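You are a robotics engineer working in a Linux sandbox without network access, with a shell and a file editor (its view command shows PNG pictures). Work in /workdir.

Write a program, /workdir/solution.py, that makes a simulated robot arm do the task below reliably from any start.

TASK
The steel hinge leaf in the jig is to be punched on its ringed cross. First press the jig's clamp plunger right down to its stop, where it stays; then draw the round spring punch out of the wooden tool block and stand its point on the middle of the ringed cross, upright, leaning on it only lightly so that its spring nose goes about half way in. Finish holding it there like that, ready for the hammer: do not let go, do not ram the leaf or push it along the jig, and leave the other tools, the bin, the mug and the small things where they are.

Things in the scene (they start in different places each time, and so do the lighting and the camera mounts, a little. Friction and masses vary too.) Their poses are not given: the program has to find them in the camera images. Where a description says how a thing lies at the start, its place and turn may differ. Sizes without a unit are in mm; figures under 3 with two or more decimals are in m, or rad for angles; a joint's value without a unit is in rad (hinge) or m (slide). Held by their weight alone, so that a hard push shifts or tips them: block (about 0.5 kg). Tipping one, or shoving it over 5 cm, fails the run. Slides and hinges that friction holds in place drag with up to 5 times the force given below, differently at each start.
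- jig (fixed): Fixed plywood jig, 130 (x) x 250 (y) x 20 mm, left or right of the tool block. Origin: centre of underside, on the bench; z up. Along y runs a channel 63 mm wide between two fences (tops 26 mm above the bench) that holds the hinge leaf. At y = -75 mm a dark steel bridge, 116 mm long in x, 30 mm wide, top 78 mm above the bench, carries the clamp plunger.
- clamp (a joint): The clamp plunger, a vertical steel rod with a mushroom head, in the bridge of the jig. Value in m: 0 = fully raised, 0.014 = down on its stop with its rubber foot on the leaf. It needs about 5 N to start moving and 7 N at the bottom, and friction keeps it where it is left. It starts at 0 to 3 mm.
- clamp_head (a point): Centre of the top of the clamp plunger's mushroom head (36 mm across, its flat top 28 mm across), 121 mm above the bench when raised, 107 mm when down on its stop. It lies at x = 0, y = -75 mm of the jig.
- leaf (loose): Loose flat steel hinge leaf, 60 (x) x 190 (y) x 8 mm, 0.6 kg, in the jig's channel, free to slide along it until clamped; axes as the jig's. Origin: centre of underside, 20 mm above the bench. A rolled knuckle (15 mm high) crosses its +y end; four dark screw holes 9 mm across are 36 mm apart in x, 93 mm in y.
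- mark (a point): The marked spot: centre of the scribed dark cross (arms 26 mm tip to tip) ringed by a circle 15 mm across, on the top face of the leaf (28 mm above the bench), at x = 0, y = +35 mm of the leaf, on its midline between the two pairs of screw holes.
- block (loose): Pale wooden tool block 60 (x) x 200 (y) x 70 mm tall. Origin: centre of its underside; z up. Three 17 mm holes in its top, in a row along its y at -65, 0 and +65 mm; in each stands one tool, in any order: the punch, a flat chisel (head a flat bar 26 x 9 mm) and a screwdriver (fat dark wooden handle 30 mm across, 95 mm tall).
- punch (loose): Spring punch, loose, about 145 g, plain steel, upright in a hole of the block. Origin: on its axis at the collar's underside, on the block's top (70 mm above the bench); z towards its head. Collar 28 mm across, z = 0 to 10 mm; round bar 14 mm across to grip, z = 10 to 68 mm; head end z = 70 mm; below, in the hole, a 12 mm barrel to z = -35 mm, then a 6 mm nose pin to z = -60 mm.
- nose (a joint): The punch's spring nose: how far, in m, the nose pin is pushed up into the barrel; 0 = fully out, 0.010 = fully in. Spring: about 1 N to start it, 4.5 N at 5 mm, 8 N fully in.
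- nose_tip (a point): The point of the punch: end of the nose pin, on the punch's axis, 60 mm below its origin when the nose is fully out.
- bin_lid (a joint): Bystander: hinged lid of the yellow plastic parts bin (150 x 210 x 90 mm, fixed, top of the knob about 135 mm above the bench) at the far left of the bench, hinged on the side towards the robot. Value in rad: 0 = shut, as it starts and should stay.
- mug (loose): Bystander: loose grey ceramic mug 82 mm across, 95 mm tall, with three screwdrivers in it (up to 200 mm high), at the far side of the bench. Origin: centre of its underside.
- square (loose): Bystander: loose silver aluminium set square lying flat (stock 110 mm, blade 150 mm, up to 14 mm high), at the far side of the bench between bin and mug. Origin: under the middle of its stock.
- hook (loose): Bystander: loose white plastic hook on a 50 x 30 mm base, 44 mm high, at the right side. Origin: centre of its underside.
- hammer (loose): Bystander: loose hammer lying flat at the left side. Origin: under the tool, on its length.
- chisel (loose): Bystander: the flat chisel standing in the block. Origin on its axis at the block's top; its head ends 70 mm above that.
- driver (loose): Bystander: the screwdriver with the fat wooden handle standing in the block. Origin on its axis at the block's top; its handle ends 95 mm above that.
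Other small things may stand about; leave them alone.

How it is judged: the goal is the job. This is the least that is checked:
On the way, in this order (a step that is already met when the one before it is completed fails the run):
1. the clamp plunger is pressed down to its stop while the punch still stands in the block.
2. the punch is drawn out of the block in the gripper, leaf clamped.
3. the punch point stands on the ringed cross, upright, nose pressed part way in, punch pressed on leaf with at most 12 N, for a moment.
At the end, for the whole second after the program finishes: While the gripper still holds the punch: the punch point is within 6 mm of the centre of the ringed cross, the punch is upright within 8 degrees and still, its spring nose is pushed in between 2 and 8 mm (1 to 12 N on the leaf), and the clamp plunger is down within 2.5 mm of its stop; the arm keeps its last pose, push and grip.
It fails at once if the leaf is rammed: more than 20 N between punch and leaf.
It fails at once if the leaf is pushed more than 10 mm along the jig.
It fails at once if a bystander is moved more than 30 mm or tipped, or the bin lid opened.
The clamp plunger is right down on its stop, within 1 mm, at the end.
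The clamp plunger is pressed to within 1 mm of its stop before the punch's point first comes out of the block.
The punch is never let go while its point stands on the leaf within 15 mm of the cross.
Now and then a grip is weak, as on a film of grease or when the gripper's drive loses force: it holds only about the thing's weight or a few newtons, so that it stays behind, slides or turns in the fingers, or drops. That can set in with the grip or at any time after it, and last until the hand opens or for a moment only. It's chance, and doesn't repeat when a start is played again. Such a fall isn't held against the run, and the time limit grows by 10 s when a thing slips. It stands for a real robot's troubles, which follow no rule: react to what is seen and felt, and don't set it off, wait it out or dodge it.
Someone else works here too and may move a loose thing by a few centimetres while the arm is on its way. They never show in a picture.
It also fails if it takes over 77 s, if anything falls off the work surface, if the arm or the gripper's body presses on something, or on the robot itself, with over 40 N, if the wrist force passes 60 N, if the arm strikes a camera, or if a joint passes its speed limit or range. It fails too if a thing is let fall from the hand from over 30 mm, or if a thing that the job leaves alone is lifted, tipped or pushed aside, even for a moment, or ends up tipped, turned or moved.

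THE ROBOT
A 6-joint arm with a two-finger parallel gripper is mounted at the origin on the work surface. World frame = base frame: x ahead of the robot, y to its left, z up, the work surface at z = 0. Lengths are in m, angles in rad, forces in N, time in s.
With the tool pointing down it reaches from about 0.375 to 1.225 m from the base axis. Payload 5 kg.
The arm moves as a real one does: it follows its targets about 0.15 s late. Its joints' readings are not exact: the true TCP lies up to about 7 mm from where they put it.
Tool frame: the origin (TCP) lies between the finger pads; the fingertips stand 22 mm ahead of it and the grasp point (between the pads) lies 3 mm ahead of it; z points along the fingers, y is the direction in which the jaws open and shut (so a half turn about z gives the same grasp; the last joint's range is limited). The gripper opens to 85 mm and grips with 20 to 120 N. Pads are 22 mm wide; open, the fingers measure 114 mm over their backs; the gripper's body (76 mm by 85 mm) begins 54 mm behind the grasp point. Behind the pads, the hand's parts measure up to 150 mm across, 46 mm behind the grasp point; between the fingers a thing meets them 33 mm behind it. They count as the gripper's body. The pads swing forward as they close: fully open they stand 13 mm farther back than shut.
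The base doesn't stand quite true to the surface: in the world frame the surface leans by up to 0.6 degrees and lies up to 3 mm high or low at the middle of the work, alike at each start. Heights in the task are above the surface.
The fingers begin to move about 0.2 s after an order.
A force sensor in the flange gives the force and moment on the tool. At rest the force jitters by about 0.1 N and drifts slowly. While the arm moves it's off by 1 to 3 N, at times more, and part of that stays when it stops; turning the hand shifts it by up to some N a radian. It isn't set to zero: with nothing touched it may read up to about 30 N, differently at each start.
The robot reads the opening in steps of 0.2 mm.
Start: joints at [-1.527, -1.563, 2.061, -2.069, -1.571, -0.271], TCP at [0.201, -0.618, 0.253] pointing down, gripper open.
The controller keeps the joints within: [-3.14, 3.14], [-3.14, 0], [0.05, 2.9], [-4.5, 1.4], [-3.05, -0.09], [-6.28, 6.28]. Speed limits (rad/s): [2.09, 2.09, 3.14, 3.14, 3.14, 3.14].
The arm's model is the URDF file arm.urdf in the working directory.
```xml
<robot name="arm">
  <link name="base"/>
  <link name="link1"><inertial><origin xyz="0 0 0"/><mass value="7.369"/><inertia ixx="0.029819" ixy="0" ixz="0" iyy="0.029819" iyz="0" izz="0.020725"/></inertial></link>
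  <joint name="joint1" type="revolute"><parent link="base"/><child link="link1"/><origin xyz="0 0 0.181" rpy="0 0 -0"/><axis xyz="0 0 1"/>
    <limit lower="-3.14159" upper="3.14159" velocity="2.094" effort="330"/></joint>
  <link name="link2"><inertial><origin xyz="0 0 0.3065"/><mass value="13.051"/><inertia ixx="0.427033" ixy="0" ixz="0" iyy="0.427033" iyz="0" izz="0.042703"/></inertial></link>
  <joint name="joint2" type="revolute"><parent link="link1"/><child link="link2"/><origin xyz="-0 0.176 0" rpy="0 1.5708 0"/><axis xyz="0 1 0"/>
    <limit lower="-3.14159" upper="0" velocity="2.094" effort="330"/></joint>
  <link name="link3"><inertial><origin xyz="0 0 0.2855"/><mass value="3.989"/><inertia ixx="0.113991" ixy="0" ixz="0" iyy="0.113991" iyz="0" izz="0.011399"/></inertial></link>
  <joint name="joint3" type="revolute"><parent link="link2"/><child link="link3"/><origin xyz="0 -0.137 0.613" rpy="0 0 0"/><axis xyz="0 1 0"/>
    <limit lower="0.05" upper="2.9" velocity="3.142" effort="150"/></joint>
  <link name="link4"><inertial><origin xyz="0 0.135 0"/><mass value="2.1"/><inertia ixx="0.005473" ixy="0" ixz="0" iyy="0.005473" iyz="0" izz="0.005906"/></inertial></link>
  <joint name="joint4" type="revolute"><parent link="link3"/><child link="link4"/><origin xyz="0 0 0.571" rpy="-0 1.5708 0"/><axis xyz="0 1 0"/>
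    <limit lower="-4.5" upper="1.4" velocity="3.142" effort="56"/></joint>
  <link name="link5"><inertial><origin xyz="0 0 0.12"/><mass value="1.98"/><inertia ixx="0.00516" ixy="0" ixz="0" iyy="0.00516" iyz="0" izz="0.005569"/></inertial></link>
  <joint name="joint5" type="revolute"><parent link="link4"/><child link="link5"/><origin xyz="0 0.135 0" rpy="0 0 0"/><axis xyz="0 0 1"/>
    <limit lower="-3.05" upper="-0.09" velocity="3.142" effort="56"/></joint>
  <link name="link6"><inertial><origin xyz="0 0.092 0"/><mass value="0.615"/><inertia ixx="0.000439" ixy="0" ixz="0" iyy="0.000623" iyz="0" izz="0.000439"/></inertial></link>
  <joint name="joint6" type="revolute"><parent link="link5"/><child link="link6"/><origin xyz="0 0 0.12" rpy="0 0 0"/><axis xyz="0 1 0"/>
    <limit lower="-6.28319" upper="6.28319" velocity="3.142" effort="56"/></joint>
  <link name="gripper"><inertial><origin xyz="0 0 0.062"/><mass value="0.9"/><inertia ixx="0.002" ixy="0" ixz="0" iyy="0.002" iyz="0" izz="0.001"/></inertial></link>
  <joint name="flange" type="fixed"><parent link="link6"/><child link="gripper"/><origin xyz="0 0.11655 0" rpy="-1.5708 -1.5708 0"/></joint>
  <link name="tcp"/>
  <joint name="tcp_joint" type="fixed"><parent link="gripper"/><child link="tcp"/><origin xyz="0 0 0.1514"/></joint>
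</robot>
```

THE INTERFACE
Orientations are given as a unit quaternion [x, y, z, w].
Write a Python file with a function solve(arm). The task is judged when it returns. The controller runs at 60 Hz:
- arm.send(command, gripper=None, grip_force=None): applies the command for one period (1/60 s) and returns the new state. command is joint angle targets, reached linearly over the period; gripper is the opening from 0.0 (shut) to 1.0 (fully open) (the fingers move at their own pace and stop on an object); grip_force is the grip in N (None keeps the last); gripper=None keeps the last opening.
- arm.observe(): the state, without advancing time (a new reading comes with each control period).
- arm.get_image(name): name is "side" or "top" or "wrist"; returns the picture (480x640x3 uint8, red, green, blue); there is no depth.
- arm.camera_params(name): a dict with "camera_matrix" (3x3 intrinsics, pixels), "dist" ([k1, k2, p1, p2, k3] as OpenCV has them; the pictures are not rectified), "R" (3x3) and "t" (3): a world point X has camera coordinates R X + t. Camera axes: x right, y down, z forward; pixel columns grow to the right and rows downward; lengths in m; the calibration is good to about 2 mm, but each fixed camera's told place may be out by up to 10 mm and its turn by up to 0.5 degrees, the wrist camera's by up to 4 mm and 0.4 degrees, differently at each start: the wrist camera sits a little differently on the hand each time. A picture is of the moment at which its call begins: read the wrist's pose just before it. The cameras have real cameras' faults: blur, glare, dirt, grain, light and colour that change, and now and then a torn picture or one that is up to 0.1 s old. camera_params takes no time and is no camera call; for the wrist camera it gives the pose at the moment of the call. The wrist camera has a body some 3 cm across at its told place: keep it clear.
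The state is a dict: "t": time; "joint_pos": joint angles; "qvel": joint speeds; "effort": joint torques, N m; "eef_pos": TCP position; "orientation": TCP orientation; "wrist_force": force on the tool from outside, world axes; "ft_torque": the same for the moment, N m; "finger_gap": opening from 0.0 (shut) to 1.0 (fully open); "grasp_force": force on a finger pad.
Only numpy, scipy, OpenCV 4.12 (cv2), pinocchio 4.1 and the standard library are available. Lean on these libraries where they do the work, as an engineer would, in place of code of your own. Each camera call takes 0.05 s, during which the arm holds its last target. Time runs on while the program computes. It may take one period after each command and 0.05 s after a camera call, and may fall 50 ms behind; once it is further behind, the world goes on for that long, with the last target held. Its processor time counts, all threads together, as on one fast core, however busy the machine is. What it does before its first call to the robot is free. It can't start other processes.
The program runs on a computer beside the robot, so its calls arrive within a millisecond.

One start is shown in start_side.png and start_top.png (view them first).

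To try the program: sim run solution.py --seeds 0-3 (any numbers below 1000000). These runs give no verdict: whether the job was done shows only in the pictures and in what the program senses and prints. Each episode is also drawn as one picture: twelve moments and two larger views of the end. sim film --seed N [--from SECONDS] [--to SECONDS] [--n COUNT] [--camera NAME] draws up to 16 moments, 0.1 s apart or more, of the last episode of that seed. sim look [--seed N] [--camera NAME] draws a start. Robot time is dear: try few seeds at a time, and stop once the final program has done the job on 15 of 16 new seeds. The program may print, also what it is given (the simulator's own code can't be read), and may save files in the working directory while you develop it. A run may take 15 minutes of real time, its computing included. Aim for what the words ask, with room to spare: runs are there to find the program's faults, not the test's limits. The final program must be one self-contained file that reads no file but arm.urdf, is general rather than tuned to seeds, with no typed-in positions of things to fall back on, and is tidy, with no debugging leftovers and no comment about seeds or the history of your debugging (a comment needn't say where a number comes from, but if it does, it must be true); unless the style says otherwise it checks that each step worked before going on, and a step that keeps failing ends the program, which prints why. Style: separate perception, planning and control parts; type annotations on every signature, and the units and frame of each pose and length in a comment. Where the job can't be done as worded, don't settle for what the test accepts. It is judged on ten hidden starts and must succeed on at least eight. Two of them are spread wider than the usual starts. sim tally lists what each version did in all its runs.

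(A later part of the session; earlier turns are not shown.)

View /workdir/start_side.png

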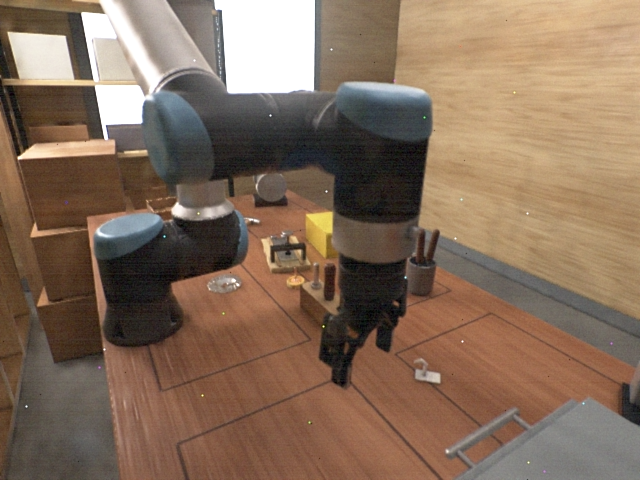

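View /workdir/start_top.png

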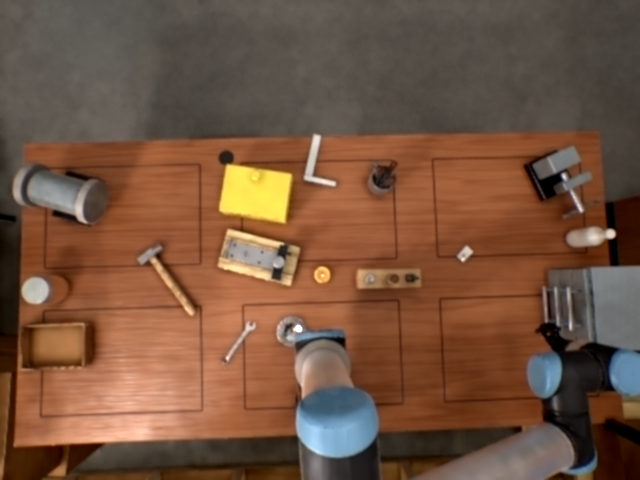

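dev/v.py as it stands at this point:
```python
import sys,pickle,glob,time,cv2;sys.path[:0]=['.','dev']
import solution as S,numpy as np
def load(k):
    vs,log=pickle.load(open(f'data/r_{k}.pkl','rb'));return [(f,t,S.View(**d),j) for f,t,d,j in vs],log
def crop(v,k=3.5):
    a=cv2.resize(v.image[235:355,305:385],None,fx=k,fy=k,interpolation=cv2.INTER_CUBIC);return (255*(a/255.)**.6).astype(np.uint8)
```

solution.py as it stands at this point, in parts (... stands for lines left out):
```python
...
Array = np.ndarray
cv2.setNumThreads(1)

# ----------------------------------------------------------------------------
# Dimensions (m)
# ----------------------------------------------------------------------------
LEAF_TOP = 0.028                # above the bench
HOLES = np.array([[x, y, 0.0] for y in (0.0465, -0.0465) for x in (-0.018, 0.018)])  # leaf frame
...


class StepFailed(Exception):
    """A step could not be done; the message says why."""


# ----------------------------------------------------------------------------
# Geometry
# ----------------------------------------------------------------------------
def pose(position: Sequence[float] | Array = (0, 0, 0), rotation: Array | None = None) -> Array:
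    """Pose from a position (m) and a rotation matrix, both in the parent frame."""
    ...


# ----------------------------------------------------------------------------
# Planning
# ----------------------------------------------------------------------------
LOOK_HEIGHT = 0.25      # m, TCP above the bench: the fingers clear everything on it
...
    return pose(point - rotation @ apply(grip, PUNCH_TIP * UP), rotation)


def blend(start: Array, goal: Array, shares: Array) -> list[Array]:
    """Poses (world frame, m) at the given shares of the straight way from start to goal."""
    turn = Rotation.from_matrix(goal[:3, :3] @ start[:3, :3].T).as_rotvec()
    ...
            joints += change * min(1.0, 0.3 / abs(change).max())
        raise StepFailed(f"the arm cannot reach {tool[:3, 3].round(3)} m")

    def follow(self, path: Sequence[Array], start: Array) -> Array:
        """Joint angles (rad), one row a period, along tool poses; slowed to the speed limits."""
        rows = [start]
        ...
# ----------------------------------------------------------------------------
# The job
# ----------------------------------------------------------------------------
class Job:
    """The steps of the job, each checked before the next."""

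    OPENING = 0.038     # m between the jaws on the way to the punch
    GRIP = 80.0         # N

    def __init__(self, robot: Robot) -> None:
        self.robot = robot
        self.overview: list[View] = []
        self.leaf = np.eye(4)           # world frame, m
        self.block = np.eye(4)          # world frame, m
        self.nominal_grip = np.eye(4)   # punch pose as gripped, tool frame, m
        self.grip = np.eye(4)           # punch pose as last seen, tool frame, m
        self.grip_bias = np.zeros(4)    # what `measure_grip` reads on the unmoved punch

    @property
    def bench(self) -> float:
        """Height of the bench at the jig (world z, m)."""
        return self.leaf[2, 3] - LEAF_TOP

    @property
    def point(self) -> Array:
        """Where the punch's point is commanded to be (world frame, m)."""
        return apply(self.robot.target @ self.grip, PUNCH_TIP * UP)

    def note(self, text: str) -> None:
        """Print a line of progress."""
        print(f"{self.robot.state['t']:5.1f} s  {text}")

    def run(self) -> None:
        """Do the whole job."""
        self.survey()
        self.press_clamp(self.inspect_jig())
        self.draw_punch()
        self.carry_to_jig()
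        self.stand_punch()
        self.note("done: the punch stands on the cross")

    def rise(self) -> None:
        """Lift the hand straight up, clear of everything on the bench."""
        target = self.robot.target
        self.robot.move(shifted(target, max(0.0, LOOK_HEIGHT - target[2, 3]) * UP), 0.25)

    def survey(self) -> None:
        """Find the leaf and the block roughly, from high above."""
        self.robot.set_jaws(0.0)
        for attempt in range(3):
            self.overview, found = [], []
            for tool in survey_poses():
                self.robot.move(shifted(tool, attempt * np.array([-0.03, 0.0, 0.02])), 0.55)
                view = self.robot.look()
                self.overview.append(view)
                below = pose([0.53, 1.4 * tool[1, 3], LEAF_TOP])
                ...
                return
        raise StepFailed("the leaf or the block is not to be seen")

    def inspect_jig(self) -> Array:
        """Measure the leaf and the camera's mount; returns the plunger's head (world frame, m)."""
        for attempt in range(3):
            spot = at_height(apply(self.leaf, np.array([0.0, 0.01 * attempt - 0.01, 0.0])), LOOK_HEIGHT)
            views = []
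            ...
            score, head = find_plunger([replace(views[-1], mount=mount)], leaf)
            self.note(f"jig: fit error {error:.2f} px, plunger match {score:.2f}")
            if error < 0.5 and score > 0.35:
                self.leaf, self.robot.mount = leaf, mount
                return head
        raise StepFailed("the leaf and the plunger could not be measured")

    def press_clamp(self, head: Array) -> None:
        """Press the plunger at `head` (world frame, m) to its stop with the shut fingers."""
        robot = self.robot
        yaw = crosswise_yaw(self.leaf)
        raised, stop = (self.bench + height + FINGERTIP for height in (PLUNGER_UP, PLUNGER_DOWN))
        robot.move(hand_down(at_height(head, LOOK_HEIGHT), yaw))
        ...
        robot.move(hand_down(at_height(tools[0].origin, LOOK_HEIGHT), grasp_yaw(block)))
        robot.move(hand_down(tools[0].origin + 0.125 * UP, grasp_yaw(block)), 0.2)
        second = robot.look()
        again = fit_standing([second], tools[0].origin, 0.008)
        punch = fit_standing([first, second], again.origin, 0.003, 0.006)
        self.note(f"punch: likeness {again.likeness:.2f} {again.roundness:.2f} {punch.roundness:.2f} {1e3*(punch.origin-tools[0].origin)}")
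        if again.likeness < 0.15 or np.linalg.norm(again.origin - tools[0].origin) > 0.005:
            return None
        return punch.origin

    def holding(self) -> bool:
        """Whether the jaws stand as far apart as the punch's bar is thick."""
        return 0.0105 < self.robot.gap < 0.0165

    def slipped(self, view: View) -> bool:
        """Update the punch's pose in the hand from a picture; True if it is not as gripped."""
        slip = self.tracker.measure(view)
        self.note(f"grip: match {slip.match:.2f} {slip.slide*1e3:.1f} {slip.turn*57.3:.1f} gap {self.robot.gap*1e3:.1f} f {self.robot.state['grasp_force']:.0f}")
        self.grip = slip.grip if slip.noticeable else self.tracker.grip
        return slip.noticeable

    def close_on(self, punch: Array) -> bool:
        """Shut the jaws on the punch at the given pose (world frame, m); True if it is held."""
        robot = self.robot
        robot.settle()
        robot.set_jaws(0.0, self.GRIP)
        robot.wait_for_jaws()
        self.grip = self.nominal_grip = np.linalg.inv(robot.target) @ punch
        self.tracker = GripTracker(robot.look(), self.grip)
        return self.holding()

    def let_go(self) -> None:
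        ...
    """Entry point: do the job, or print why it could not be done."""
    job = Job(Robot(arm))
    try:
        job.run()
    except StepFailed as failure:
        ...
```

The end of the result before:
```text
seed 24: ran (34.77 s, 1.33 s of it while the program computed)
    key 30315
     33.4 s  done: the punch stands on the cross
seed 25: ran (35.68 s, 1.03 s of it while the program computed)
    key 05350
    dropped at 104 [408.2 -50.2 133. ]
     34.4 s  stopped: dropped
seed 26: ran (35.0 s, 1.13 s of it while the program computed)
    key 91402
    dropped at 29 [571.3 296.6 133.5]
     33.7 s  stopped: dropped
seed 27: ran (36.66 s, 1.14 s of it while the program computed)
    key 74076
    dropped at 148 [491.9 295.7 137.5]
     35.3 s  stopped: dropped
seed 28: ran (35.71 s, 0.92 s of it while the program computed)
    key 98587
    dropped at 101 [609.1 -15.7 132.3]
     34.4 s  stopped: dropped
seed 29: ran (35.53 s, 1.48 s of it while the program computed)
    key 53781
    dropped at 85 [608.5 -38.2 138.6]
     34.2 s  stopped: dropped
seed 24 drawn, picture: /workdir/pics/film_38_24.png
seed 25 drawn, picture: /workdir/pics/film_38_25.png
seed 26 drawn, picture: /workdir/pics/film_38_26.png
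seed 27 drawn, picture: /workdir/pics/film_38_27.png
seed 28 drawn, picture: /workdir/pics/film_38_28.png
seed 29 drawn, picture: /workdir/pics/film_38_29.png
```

```bash
cd /workdir; python -c "
import sys;sys.path.insert(0,'dev')
from v import *
r=[]
for k in('05350','91402','74076','98587','53781'):
    vs,log=load(k);r.append(np.hstack([vs[i][2].image[:320] for i in(-3,-2,-1)]))
cv2.imwrite('m0.png',np.vstack(r)[...,::-1])
"
```

View /workdir/m0.png

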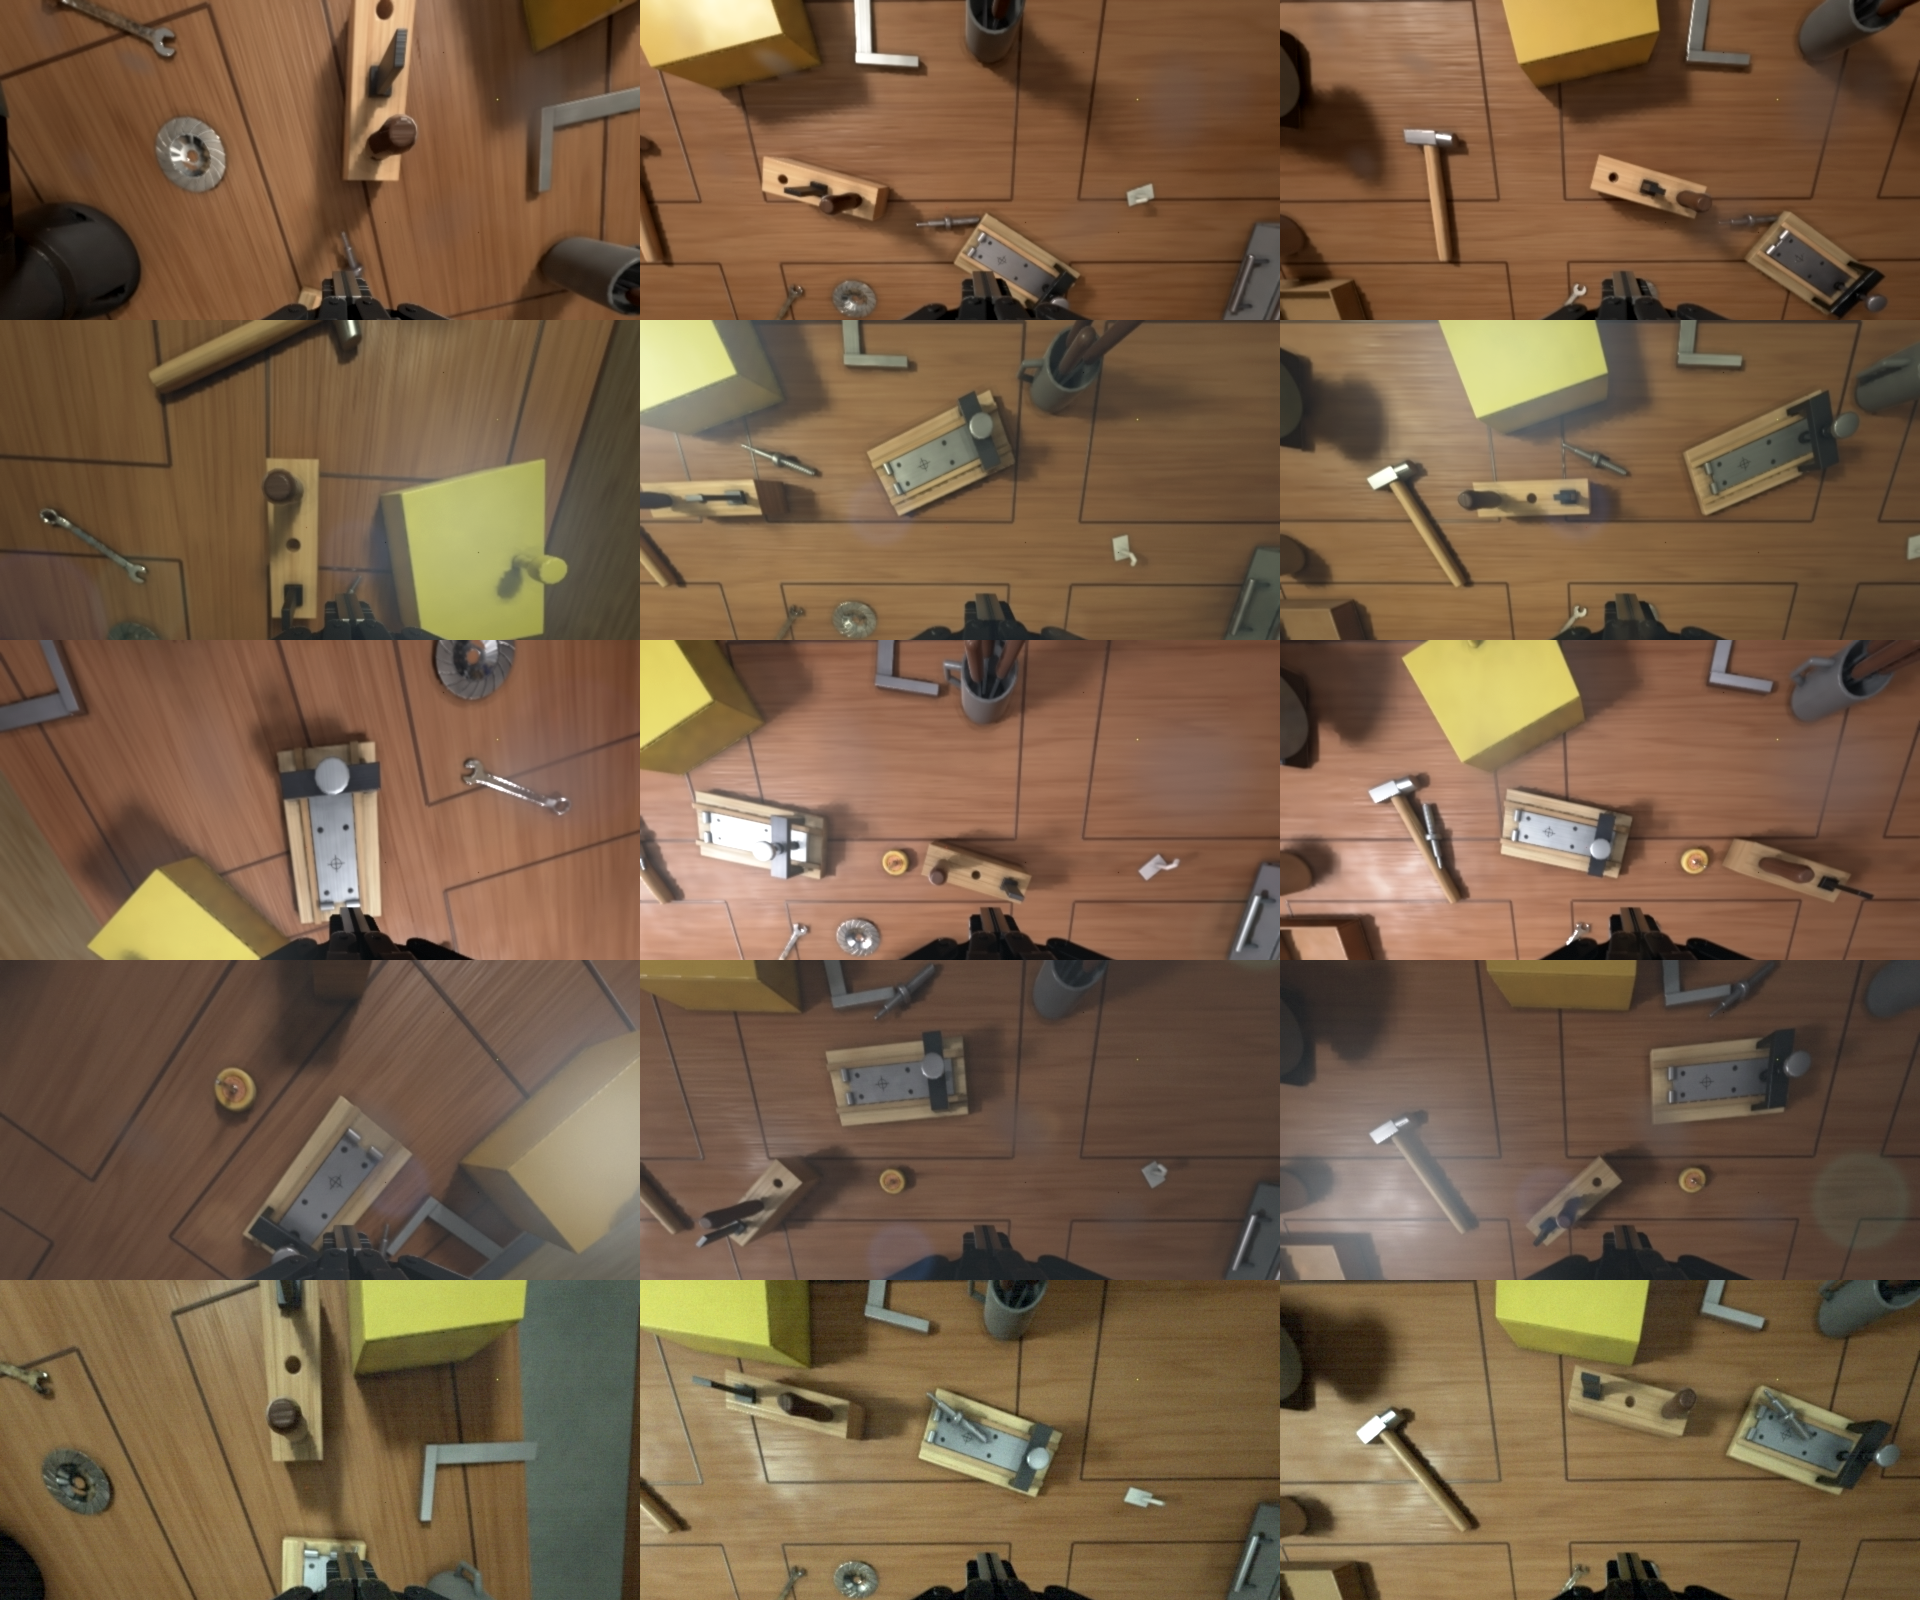

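```bash
cd /workdir; python - <<'E'
s=open('solution.py').read()
P='# ----------------------------------------------------------------------------\n'
# ---- perception additions
s=s.replace(P+'# Planning','''def find_new_rods(before: View, after: View, centre: Array) -> list[tuple[float, Array]]:
    """Scores and poses (world frame, m; long side on y) of punch-sized changes near `centre`."""
    half, cell = (0.3, 0.3), 0.003
    old, new = (view.rectify(view.log, pose(centre), half, cell) for view in (before, after))
    change = np.linalg.norm(new - old - cv2.blur(new - old, (41, 41)), axis=2)
    change /= change + 0.2
    yaws = np.radians(np.arange(0, 180, 10))
    maps = []
    for yaw in yaws:
        x, y = map_coordinates((0.066, 0.066), cell, yaw)
        rod, flanks = (abs(x) < 0.008) & (abs(y) < 0.06), (abs(abs(x) - 0.025) < 0.007) & (abs(y) < 0.06)
        maps.append(correlate(change, rod / rod.sum() - flanks / flanks.sum()))
    scores, found = np.max(maps, 0), []
    for _ in range(3):
        _, score, _, (col, row) = cv2.minMaxLoc(scores)
        yaw = yaws[np.argmax([m[row, col] for m in maps])]
        found.append((score, pose(centre + map_peak(scores, cell)[1], about(UP, yaw))))
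        cv2.circle(scores, (col, row), round(0.06 / cell), 0.0, -1)
    return found


def lying_support(view: View, origins: Array, axes: Array) -> Array:
    """How well a punch seen from the side fits; rows of origins (m) and axes, world frame."""
    parts = ((0.007, 0.014, 0.066, 9), (0.014, 0.002, 0.008, 2), (0.006, -0.033, -0.004, 5),
             (0.003, -0.056, -0.039, 4))        # radius, from, to (m along punch z), samples
    sides = np.array([[0, side * radius, z] for side in (-1, 1) for radius, start, end, count in parts
                      for z in np.linspace(start, end, count)])
    radial, tangent = circle(np.radians(span(60, 30)))
    rims = [radius * radial + z * UP for radius, z in ((0.014, 0.0005), (0.014, 0.0095), (0.006, PUNCH_HEAD))]
    across = np.cross(axes, view.camera[:3, 3] - origins)
    across /= np.linalg.norm(across, axis=1, keepdims=True)
    bases = np.stack([np.cross(across, axes), across, axes], 1)
    tangents = np.vstack([np.tile(UP, (len(sides), 1)), *[tangent] * len(rims)])
    outline = view.edge_support(origins[:, None] + np.vstack([sides, *rims]) @ bases, tangents @ bases)
    inner, outer = (view.sample(view.warmth, origins[:, None] + points @ bases) for points in
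                    (sides * [1, 0.35, 1], sides + np.sign(sides) * [0, 0.002, 0]))
    return 0.6 * outline.mean(1) + 0.4 * np.tanh((outer - inner) / 0.15).mean(1)


def fit_lying(views: Sequence[View], guesses: Array, spread: Array) -> tuple[float, Array]:
    """Match score and the punch's pose (world frame, m) where it lies.

    Each guess is a row of origin (m), heading and slope (rad) of the punch's axis. The best
    guesses are refined by a shrinking random search that starts with the given spread.
    """
    def score(rows: Array) -> Array:
        return np.mean([lying_support(view, rows[:, :3], axes_of(rows)) for view in views], 0)

    def axes_of(rows: Array) -> Array:
        heading, slope = rows[:, 3], rows[:, 4]
        return np.c_[np.cos(heading) * np.cos(slope), np.sin(heading) * np.cos(slope), np.sin(slope)]

    random = np.random.default_rng(0)
    rows = guesses
    for scale in (1.0, 1.0, 0.6, 0.4, 0.25, 0.15, 0.1):
        elite = rows[np.argsort(-score(rows))[:25]]
        rows = np.vstack([elite, np.tile(elite, (30, 1)) + scale * spread * random.normal(size=(30 * len(elite), 5))])
    scores = score(rows)
    best = rows[[scores.argmax()]]
    axis, level = axes_of(best)[0], about(UP, best[0, 3])[:, 1]
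    return float(scores.max()), pose(best[0, :3], np.column_stack([np.cross(level, axis), level, axis]))


class HeightMap:
    """How high the tall things on the bench stand: the block, the jig, the bin and the mug."""

    HALF, CELL = (0.5, 0.7), 0.005      # m

    def __init__(self, views: Sequence[View], leaf: Array, plunger: Array, block: Array) -> None:
        """`leaf` and `block` are poses and `plunger` a point, in the world frame (m)."""
        self.centre = np.array([0.6, 0.0, leaf[2, 3] - LEAF_TOP])
        x, y = map_coordinates(self.HALF, self.CELL)
        cells = np.dstack([x, y, 0 * x]) + self.centre
        bx, by, _ = np.moveaxis(abs(apply(np.linalg.inv(block), cells)), -1, 0)
        jx, jy, _ = np.moveaxis(apply(np.linalg.inv(pose(plunger, leaf[:3, :3])), cells), -1, 0)
        jig = (abs(jx) < 0.065) & (abs(jy - 0.075) < 0.125)
        # The bin and the mug are the broad patches that lack the bench's red in every view.
        redness = [view.rectify(view.log[..., 0] - view.green, pose(self.centre + 0.04 * UP), self.HALF, self.CELL)
                   for view in views]
        foreign = np.all([r < np.median(r[(abs(x) < 0.2) & (abs(y) < 0.4)]) - 0.18 for r in redness], 0)
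        foreign &= ~jig & (cells[..., 0] > 0.45)
        broad = cv2.morphologyEx(foreign.astype(np.uint8), cv2.MORPH_OPEN, np.ones((9, 9), np.uint8))
        heights = np.max([0.2 * broad, 0.02 * jig,
                          0.078 * ((abs(jx) < 0.058) & (abs(jy) < 0.015)),
                          PLUNGER_DOWN * (np.hypot(jx, jy) < PLUNGER_RADIUS),
                          BLOCK_TOP * ((bx < BLOCK_HALF[0]) & (by < BLOCK_HALF[1])),
                          0.165 * ((bx < 0.015) & (by < 0.08))], 0)
        self.heights = cv2.dilate(heights, np.ones((3, 3), np.uint8))

    def clearance(self, points: Array) -> float:
        """Least height (m) of the points (world frame, m) above what stands beneath them."""
        cols, rows = np.round((points[:, :2] - self.centre[:2] + self.HALF) / self.CELL).astype(int).T
        below = self.heights[np.clip(rows, 0, self.heights.shape[0] - 1), np.clip(cols, 0, self.heights.shape[1] - 1)]
        return float((points[:, 2] - self.centre[2] - below).min())


'''+P+'# Planning',1)
# ---- planning additions
s=s.replace('''def blend(start''','''@cache
def hand_points() -> Array:
    """Points (tool frame, m) that fill the half-open hand, its camera and the wrist behind it."""
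    boxes = ((0.0, 0.011, 0.030, -0.020, 0.012), (0.0, 0.019, 0.045, -0.035, -0.020),
             (0.0, 0.019, 0.068, -0.080, -0.035), (0.0, 0.038, 0.043, -0.150, -0.051),
             (0.066, 0.020, 0.035, -0.140, -0.100), (0.0, 0.055, 0.055, -0.320, -0.150))
    return np.vstack([lattice(*(np.linspace(low, high, int((high - low) / 0.014) + 2) for low, high in
                                ((x - half_x, x + half_x), (-half_y, half_y), (back, front))))
                      for x, half_x, half_y, back, front in boxes])


def lying_grasp(punch: Array, tilt: float, along: float) -> Array:
    """Tool pose (world frame, m) that grips the bar of a lying punch at `along` (m, punch z).

    The hand leans by `tilt` (rad) towards the head, camera uppermost, so that it still points
    downwards once the punch is stood up. The pads' lowest corner reaches 7 mm below the axis.
    """
    to_point = -punch[:3, 2]
    rotation = hand_down(np.zeros(3), np.arctan2(to_point[1], to_point[0]))[:3, :3] @ about([0, 1, 0], tilt)
    corner = apply(punch, along * UP) - 0.007 * UP + 0.011 * np.cos(2 * tilt) * -to_point
    return pose(corner - rotation @ [-0.011, 0.0, FINGERTIP], rotation)


def plan_pickup(punch: Array, mark: Array, obstacles: HeightMap, kinematics: Kinematics,
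                joints: Array) -> tuple[list[Array], list[Array]]:
    """Tool poses (world frame, m) that lead to a lying punch, and from there to above `mark`.

    `joints` (rad) is where the arm is now. The ways are checked for reach and clearance.
    """
    def room(tools: Sequence[Array]) -> float:
        return min(obstacles.clearance(apply(tool, hand_points())) for tool in tools)

    for tilt, along in lattice(np.radians([45, 35, 25, 15]), np.array([0.04, 0.03, 0.052])):
        grasp = lying_grasp(punch, tilt, along)
        near = shifted(grasp, 0.045 * UP)
        above = pose(at_height(grasp[:3, 3], LOOK_HEIGHT + 0.06), grasp[:3, :3])
        if room([grasp]) < 0.002:
            continue
        grip = np.linalg.inv(grasp) @ punch
        upright = holding_pose(mark, grip, grasp)
        stands = [(turn, holding_pose(mark, grip, pose(rotation=about(UP, turn)) @ upright))
                  for turn in np.radians(np.arange(-165, 166, 15))]
        for _, stand in sorted(stands, key=lambda item: 0.005 * abs(item[0]) - min(room([item[1]]), 0.04)):
            onward = [above, pose(at_height(stand[:3, 3], above[2, 3]), stand[:3, :3]), shifted(stand, 0.06 * UP)]
            if room([stand]) > 0.01 and kinematics.can_follow([above, grasp, *onward, stand], joints):
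                return [above, near, grasp], onward
    raise StepFailed("the dropped punch lies where the hand cannot get at it")


def blend(start''',1)
s=s.replace('''    def follow(self''','''    def can_follow(self, waypoints: Sequence[Array], joints: Array) -> bool:
        """Whether straight moves from `joints` (rad) through tool poses (world frame, m) are in reach."""
        try:
            for goal in waypoints:
                for tool in blend(self.forward(joints), goal, np.linspace(0.1, 1.0, 10)):
                    joints = self.inverse(tool, joints)
                    if joints[2] > 2.7 or abs(np.sin(joints[4])) < 0.3:     # folded up, or wrist singular
                        return False
        except StepFailed:
            return False
        return True

    def follow(self''',1)
s=s.replace('''    """A step could not be done; the message says why."""
''','''    """A step could not be done; the message says why."""


class PunchLost(Exception):
    """The punch has left the fingers."""
''',1)
i=s.index('class Job:');j=s.index('    def rise(self')
s=s[:i]+'''class Job:
    """The steps of the job, each checked before the next."""

    OPENING = 0.038     # m between the jaws on the way to the punch
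    GRIP = 80.0         # N

    def __init__(self, robot: Robot) -> None:
        self.robot = robot
        self.overview: list[View] = []          # pictures of the bench before anything is touched
        self.leaf = np.eye(4)                   # pose, world frame, m
        self.block = np.eye(4)                  # pose, world frame, m
        self.plunger = np.zeros(3)              # centre of its head, world frame, m
        self.grip = np.eye(4)                   # punch pose, tool frame, m
        self.tracker: GripTracker | None = None

    @property
    def bench(self) -> float:
        """Height of the bench at the jig (world z, m)."""
        return self.leaf[2, 3] - LEAF_TOP

    @property
    def mark(self) -> Array:
        """Centre of the cross (world frame, m)."""
        return apply(self.leaf, MARK)

    @property
    def point(self) -> Array:
        """Where the punch's point is commanded to be (world frame, m)."""
        return apply(self.robot.target @ self.grip, PUNCH_TIP * UP)

    def note(self, text: str) -> None:
        """Print a line of progress."""
        print(f"{self.robot.state['t']:5.1f} s  {text}")

    def run(self) -> None:
        """Do the whole job."""
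        self.survey()
        self.inspect_jig()
        self.press_clamp()
        fetch = self.fetch_from_block
        for _ in range(3):
            try:
                fetch()
                self.stand_punch()
                return
            except PunchLost:
                self.note("the punch has dropped")
                fetch = self.fetch_from_bench
        raise StepFailed("the punch keeps dropping")

'''+s[j:]
s=s.replace('''    def inspect_jig(self) -> Array:
        """Measure the leaf and the camera's mount; returns the plunger's head (world frame, m)."""''','''    def inspect_jig(self) -> None:
        """Measure the leaf, the plunger and the camera's mount."""''')
s=s.replace('''                self.leaf, self.robot.mount = leaf, mount
                return head''','''                self.leaf, self.plunger, self.robot.mount = leaf, head, mount
                return''')
s=s.replace('''    def press_clamp(self, head: Array) -> None:
        """Press the plunger at `head` (world frame, m) to its stop with the shut fingers."""
        robot = self.robot
''','''    def press_clamp(self) -> None:
        """Press the plunger to its stop with the shut fingers."""
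        robot, head = self.robot, self.plunger
''')
s=s.replace("for attempt in range(3):\n            self.overview","for attempt in range(3):\n            self.overview")
i=s.index('        again = fit_standing([second]');j=s.index('def solve')
s=s[:i]+'''        again = fit_standing([second], tools[0].origin, 0.008)
        if again.likeness < 0.15 or np.linalg.norm(again.origin - tools[0].origin) > 0.006:
            self.note("the punch is no longer where it was seen")
            return None
        # The two pictures give its height about as well as the jig's height does: take the mean.
        height = (fit_standing([first, second], again.origin, 0.003, 0.008).origin[2] + centre[2]) / 2
        return fit_standing([second], at_height(again.origin, height), 0.003).origin

    def holding(self) -> bool:
        """Whether the jaws stand as far apart as the punch's bar is thick."""
        return 0.0105 < self.robot.gap < 0.0165

    def firm(self) -> bool:
        """Whether the pads press on the punch about as hard as ordered."""
        return self.holding() and self.robot.state["grasp_force"] > 0.8 * self.GRIP

    def slipped(self, view: View) -> bool:
        """Update the punch's pose in the hand from a picture; True if it has moved."""
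        if not self.holding():
            raise PunchLost
        if self.tracker is None:
            return False
        slip = self.tracker.measure(view)
        last = self.tracker.measure_of(self.grip)
        return False

'''+s[j:]
i=s.index('    def slipped(self');j=s.index('def solve')
s=s[:i]+'''    def slip(self, view: View) -> Slip:
        """Measure the punch's slip in a picture and update its pose in the hand."""
        if self.tracker is None:
            return Slip(0.0, 0.0, 0.0, self.grip)
        slip = self.tracker.measure(view)
        self.grip = slip.grip if slip.noticeable else self.tracker.grip
        if slip.noticeable:
            self.note(f"the punch has slid {1e3 * slip.slide:.0f} mm and turned {np.degrees(slip.turn):.0f} deg")
        return slip

    def close_jaws(self) -> bool:
        """Grip the punch where it rests, anew if the grip feels weak; True if it is held."""
        for attempt in range(3):
            if attempt:
                self.note("the grip feels weak: gripping anew")
                self.open_jaws()
            self.robot.set_jaws(0.0, self.GRIP)
            self.robot.wait_for_jaws()
            self.robot.wait(0.3)
            if self.firm() or not self.holding():
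                break
        return self.holding()

    def open_jaws(self) -> None:
        """Let go."""
        self.robot.set_jaws(self.OPENING)
        self.robot.wait_for_jaws()

    def carry(self, tool: Array, speed: float) -> None:
        """Take the punch along to a tool pose (world frame, m) at up to `speed` (m/s)."""
        if not self.robot.move(tool, speed, lambda: not self.holding()):
            raise PunchLost

    def fetch_from_block(self) -> None:
        """Draw the punch out of the block and carry it to above the cross."""
        gripped = False
        for attempt in range(6):
            self.rise()
            origin = self.find_punch(attempt)
            if origin is not None:
                gripped = True
                if self.draw_punch(origin, fussy=attempt < 3):
                    break
            elif gripped and self.block_is_empty:
                raise PunchLost
        else:
            raise StepFailed("the punch could not be drawn out of the block")
        # Stop short of the cross, so that the punch does not hide the leaf's holes.
        goal = self.mark - 0.035 * self.robot.target[:3, 0]
        for corner in carry_route(self.block, self.point, goal):
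            self.carry(holding_pose(corner, self.grip, self.robot.target), 0.3)

    def draw_punch(self, origin: Array, fussy: bool) -> bool:
        """Grip the punch at `origin` (world frame, m) and lift it; True if it came along.

        If `fussy`, a punch that slips or is held weakly is stood back in its hole.
        """
        robot = self.robot
        grasp = hand_down(origin + GRIP_HEIGHT * UP, grasp_yaw(self.block))
        robot.move(shifted(grasp, 0.055 * UP), 0.1)
        robot.zero_force()
        if robot.move_until_touch(grasp, 0.05, 6.0):
            self.note("the hand touched something on its way down")
            return False
        around = fit_standing([robot.look()], origin, 0.008)
        self.note(f"around {around.likeness:.2f} {around.roundness:.2f} {1e3*(around.origin-origin)}")
        if self.close_jaws():
            self.grip = np.linalg.inv(grasp) @ pose(origin)
            self.tracker = GripTracker(robot.look(), self.grip)
            for lift in (0.03, CARRY_HEIGHT - BLOCK_TOP - PUNCH_TIP):
                if not robot.move(shifted(grasp, lift * UP), 0.12, lambda: not self.holding()):
                    break
                if (self.slip(robot.look()).noticeable or not self.firm()) and fussy:
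                    break
            else:
                self.note("punch drawn")
                return True
        self.note("the punch is not held well")
        if self.holding():
            seat = holding_pose(origin + PUNCH_TIP * UP, self.grip, grasp)
            robot.move(shifted(seat, max(0.0, self.point[2] - origin[2] - PUNCH_TIP) * UP), 0.05)
            robot.zero_force()
            robot.move_until_touch(seat, 0.035, 6.0)
            if self.holding() and robot.height > seat[2, 3] + 0.02:
                self.note("it does not go back into its hole: carrying on with it")
                self.carry(shifted(grasp, (CARRY_HEIGHT - BLOCK_TOP - PUNCH_TIP) * UP), 0.12)
                return True
        self.open_jaws()
        return False

    def find_dropped(self, near: Array) -> tuple[list[View], Array]:
        """Close pictures and the pose (world frame, m) of a punch dropped at `near` (world frame, m)."""
        robot = self.robot
        robot.set_jaws(0.0)
        self.rise()
        rods = []
        for before in sorted(self.overview, key=lambda view: abs(view.tool[1, 3] - near[1])):
            robot.move(before.tool)
            rods += find_new_rods(before, robot.look(), at_height(near, self.bench + 0.015))
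        robot.set_jaws(self.OPENING)
        for change, rod in sorted(rods, key=lambda item: -item[0])[:3]:
            views = []
            for side in (-0.05, 0.05):
                spot = at_height(rod[:3, 3], LOOK_HEIGHT) + [-0.05, 0.0, 0.0] + side * rod[:3, 0]
                robot.move(hand_down(spot, 0.0))
                views.append(robot.look())
            offsets = lattice(span(0.016, 0.004), span(0.028, 0.004), np.array([-0.003, 0.01, 0.025]),
                              np.radians(np.r_[span(12, 4) - 90, span(12, 4) + 90]))
            guesses = np.c_[apply(rod, offsets[:, :3]), offsets[:, 3] + yaw_of(rod), np.full(len(offsets), -0.06)]
            score, punch = fit_lying(views, guesses, np.array([0.002, 0.002, 0.004, 0.03, 0.08]))
            self.note(f"dropped punch: change {change:.2f}, match {score:.2f} {punch[:3,3]*1e3} {punch[2,2]*57.3:.1f} {self.bench*1e3:.1f}")
            if score > 0.3:
                return views, punch
        raise StepFailed("the dropped punch is not to be found")

    def fetch_from_bench(self) -> None:
        """Pick up the dropped punch and bring it, upright, to above the cross."""
        robot = self.robot
        views, punch = self.find_dropped(robot.target[:3, 3])
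        obstacles = HeightMap(self.overview, self.leaf, self.plunger, self.block)
        (above, near, grasp), onward = plan_pickup(punch, self.mark, obstacles, robot.kinematics, robot.joints)
        robot.set_jaws(0.03)
        robot.move(above)
        robot.move(near, 0.2)
        robot.zero_force()
        views.append(robot.look())
        if robot.move_until_touch(grasp, 0.02, 4.0):
            if robot.height > grasp[2, 3] + 0.004:
                raise StepFailed("something is in the way of the dropped punch")
            robot.move(shifted(robot.target, 0.002 * UP), 0.02)
        views.append(robot.look())
        axis = punch[:3, 2]
        guess = np.r_[punch[:3, 3], np.arctan2(axis[1], axis[0]), np.arcsin(axis[2])]
        score, punch = fit_lying(views, guess[None], np.array([0.001, 0.001, 0.001, 0.01, 0.02]))
        self.note(f"refit {score:.2f} {punch[:3,3]*1e3} {punch[2,2]*57.3:.1f} tilt {np.degrees(np.arccos(-grasp[2,2])):.0f}")
        if not self.close_jaws():
            self.open_jaws()
            raise PunchLost
        self.tracker, self.grip = None, centred(np.linalg.inv(robot.target) @ punch)
        for tool in onward:
            self.carry(tool, 0.25)

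    def stand_punch(self) -> None:
        """Stand the point on the cross and lean on it until the nose is half way in."""
        robot = self.robot
        for _ in range(3):
            view = robot.look()
            self.slip(view)
            self.relocate_leaf(view)
            self.carry(holding_pose(at_height(self.mark, self.point[2]), self.grip, robot.target), 0.12)
            self.carry(holding_pose(self.mark + 0.045 * UP, self.grip, robot.target), 0.12)
            robot.zero_force()
            touch = holding_pose(self.mark, self.grip, robot.target)
            if robot.move_until_touch(shifted(touch, 0.007 * UP), 0.03, 3.0):
                robot.move(shifted(robot.target, 0.008 * UP), 0.03)
            robot.zero_force()
            leaning = lean(robot, touch[2, 3] - 0.045, self.holding)
            aimed = self.grip
            self.slip(robot.look())
            if not self.holding():
                raise PunchLost
            turned = np.arccos(min(1.0, aimed[:3, 2] @ self.grip[:3, 2]))
            self.note(f"leaning with {robot.force(20)[2]:.1f} N, {1e3 * (touch[2, 3] - robot.height):.1f} mm "
                      "below the expected touch")
            if leaning and turned < np.radians(4):
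                return
            self.carry(shifted(robot.target, 0.06 * UP), 0.1)
        raise StepFailed("the punch does not stand steady on the cross")

    def relocate_leaf(self, view: View) -> None:
        """Update the leaf's pose from a picture, if enough of its pattern shows."""
        pixels = leaf_pixels(view, self.leaf)
        self.note(f"cross: {np.isfinite(pixels[:,0]).sum()}")
        if np.isfinite(pixels[:, 0]).sum() >= 3:
            leaf, _, error = fit_leaf([view], [pixels], self.leaf, free_mount=False)
            self.note(f"cross: {error:.2f} {1e3*(leaf-self.leaf)[:3,3]}")
            if error < 0.5:
                self.leaf = leaf


'''+s[j:]
s=s.replace('''        job.run()
''','''        job.run()
        job.note("done: the punch stands on the cross")
''')
s=s.replace('''def plan_pickup(''','''def centred(grip: Array) -> Array:
    """The punch's pose (tool frame, m) once the closing jaws have pushed it into their mid-plane."""
    swing, _ = Rotation.align_vectors([grip[:3, 2] * [1, 0, 1]], [grip[:3, 2]])
    return pose(grip[:3, 3] * [1, 0, 1], swing.as_matrix() @ grip[:3, :3])


def plan_pickup(''',1)
s=s.replace("            elif gripped and self.block_is_empty:","            elif gripped and attempt > 1:")
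open('solution.py','w').write(s)
E
sed -i 's/try: job.run()/try: job.run();job.note("done")/' dev/rec.py
cat > dev/t9.py <<'E'
import sys;sys.path.insert(0,'dev')
from v import *
np.set_printoptions(precision=0,suppress=True);r=[]
for k,p in(('05350',(.408,-.05)),('91402',(.571,.297)),('74076',(.492,.296)),('98587',(.609,-.016)),('53781',(.608,-.038))):
    vs,log=load(k);j=vs[-1][3];row=[]
    for a,b in((0,-2),(1,-1)):
        f=S.find_new_rods(vs[a][2],vs[b][2],np.array([*p,.018]));print(k,[(round(s,2),T[:2,3]*1e3) for s,T in f]);v=vs[b][2];im=v.image.copy()
        for n,(s,T) in enumerate(f): cv2.polylines(im,[v.project(S.apply(T,np.array([[0,-.06,0],[0,.06,0]]))).astype(np.int32)],0,(0,255,0) if n==0 else (255,0,0))
        row.append(im[:300])
    pl=S.apply(j['leaf'],np.array([0,-.11,.08]))
    h=S.HeightMap([vs[0][2],vs[1][2]],j['leaf'],pl,j['block']).heights
    row.append(cv2.cvtColor(cv2.resize((h.T[::-1,::-1]*1200).astype(np.uint8),(420,300)),cv2.COLOR_GRAY2RGB));r.append(np.hstack(row))
cv2.imwrite('m0.png',np.vstack(r)[...,::-1])
E
python dev/t9.py
```

View /workdir/m0.png

```text
05350 [(0.49, array([138., 250.])), (0.44, array([ 108., -227.])), (0.43, array([ 539., -259.]))]
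05350 [(0.5, array([108., 112.])), (0.46, array([ 215., -245.])), (0.42, array([ 542., -247.]))]
91402 [(0.48, array([335., 153.])), (0.47, array([335.,  89.])), (0.45, array([334.,  -3.]))]
91402 [(0.43, array([473.,  59.])), (0.43, array([472.,  -3.])), (0.4, array([337.,  -1.]))]
74076 [(0.45, array([261., 369.])), (0.44, array([192., 368.])), (0.43, array([610., 242.]))]
74076 [(0.52, array([249., 388.])), (0.47, array([792.,  -4.])), (0.43, array([614., 256.]))]
98587 [(0.45, array([417., 279.])), (0.37, array([424., 217.])), (0.36, array([763., -72.]))]
98587 [(0.35, array([ 479., -166.])), (0.35, array([ 573., -251.])), (0.34, array([ 476., -105.]))]
53781 [(0.39, array([472., -35.])), (0.37, array([ 335., -131.])), (0.36, array([472.,  29.]))]
53781 [(0.4, array([340.,  18.])), (0.37, array([476., -52.])), (0.37, array([340., -45.]))]
```

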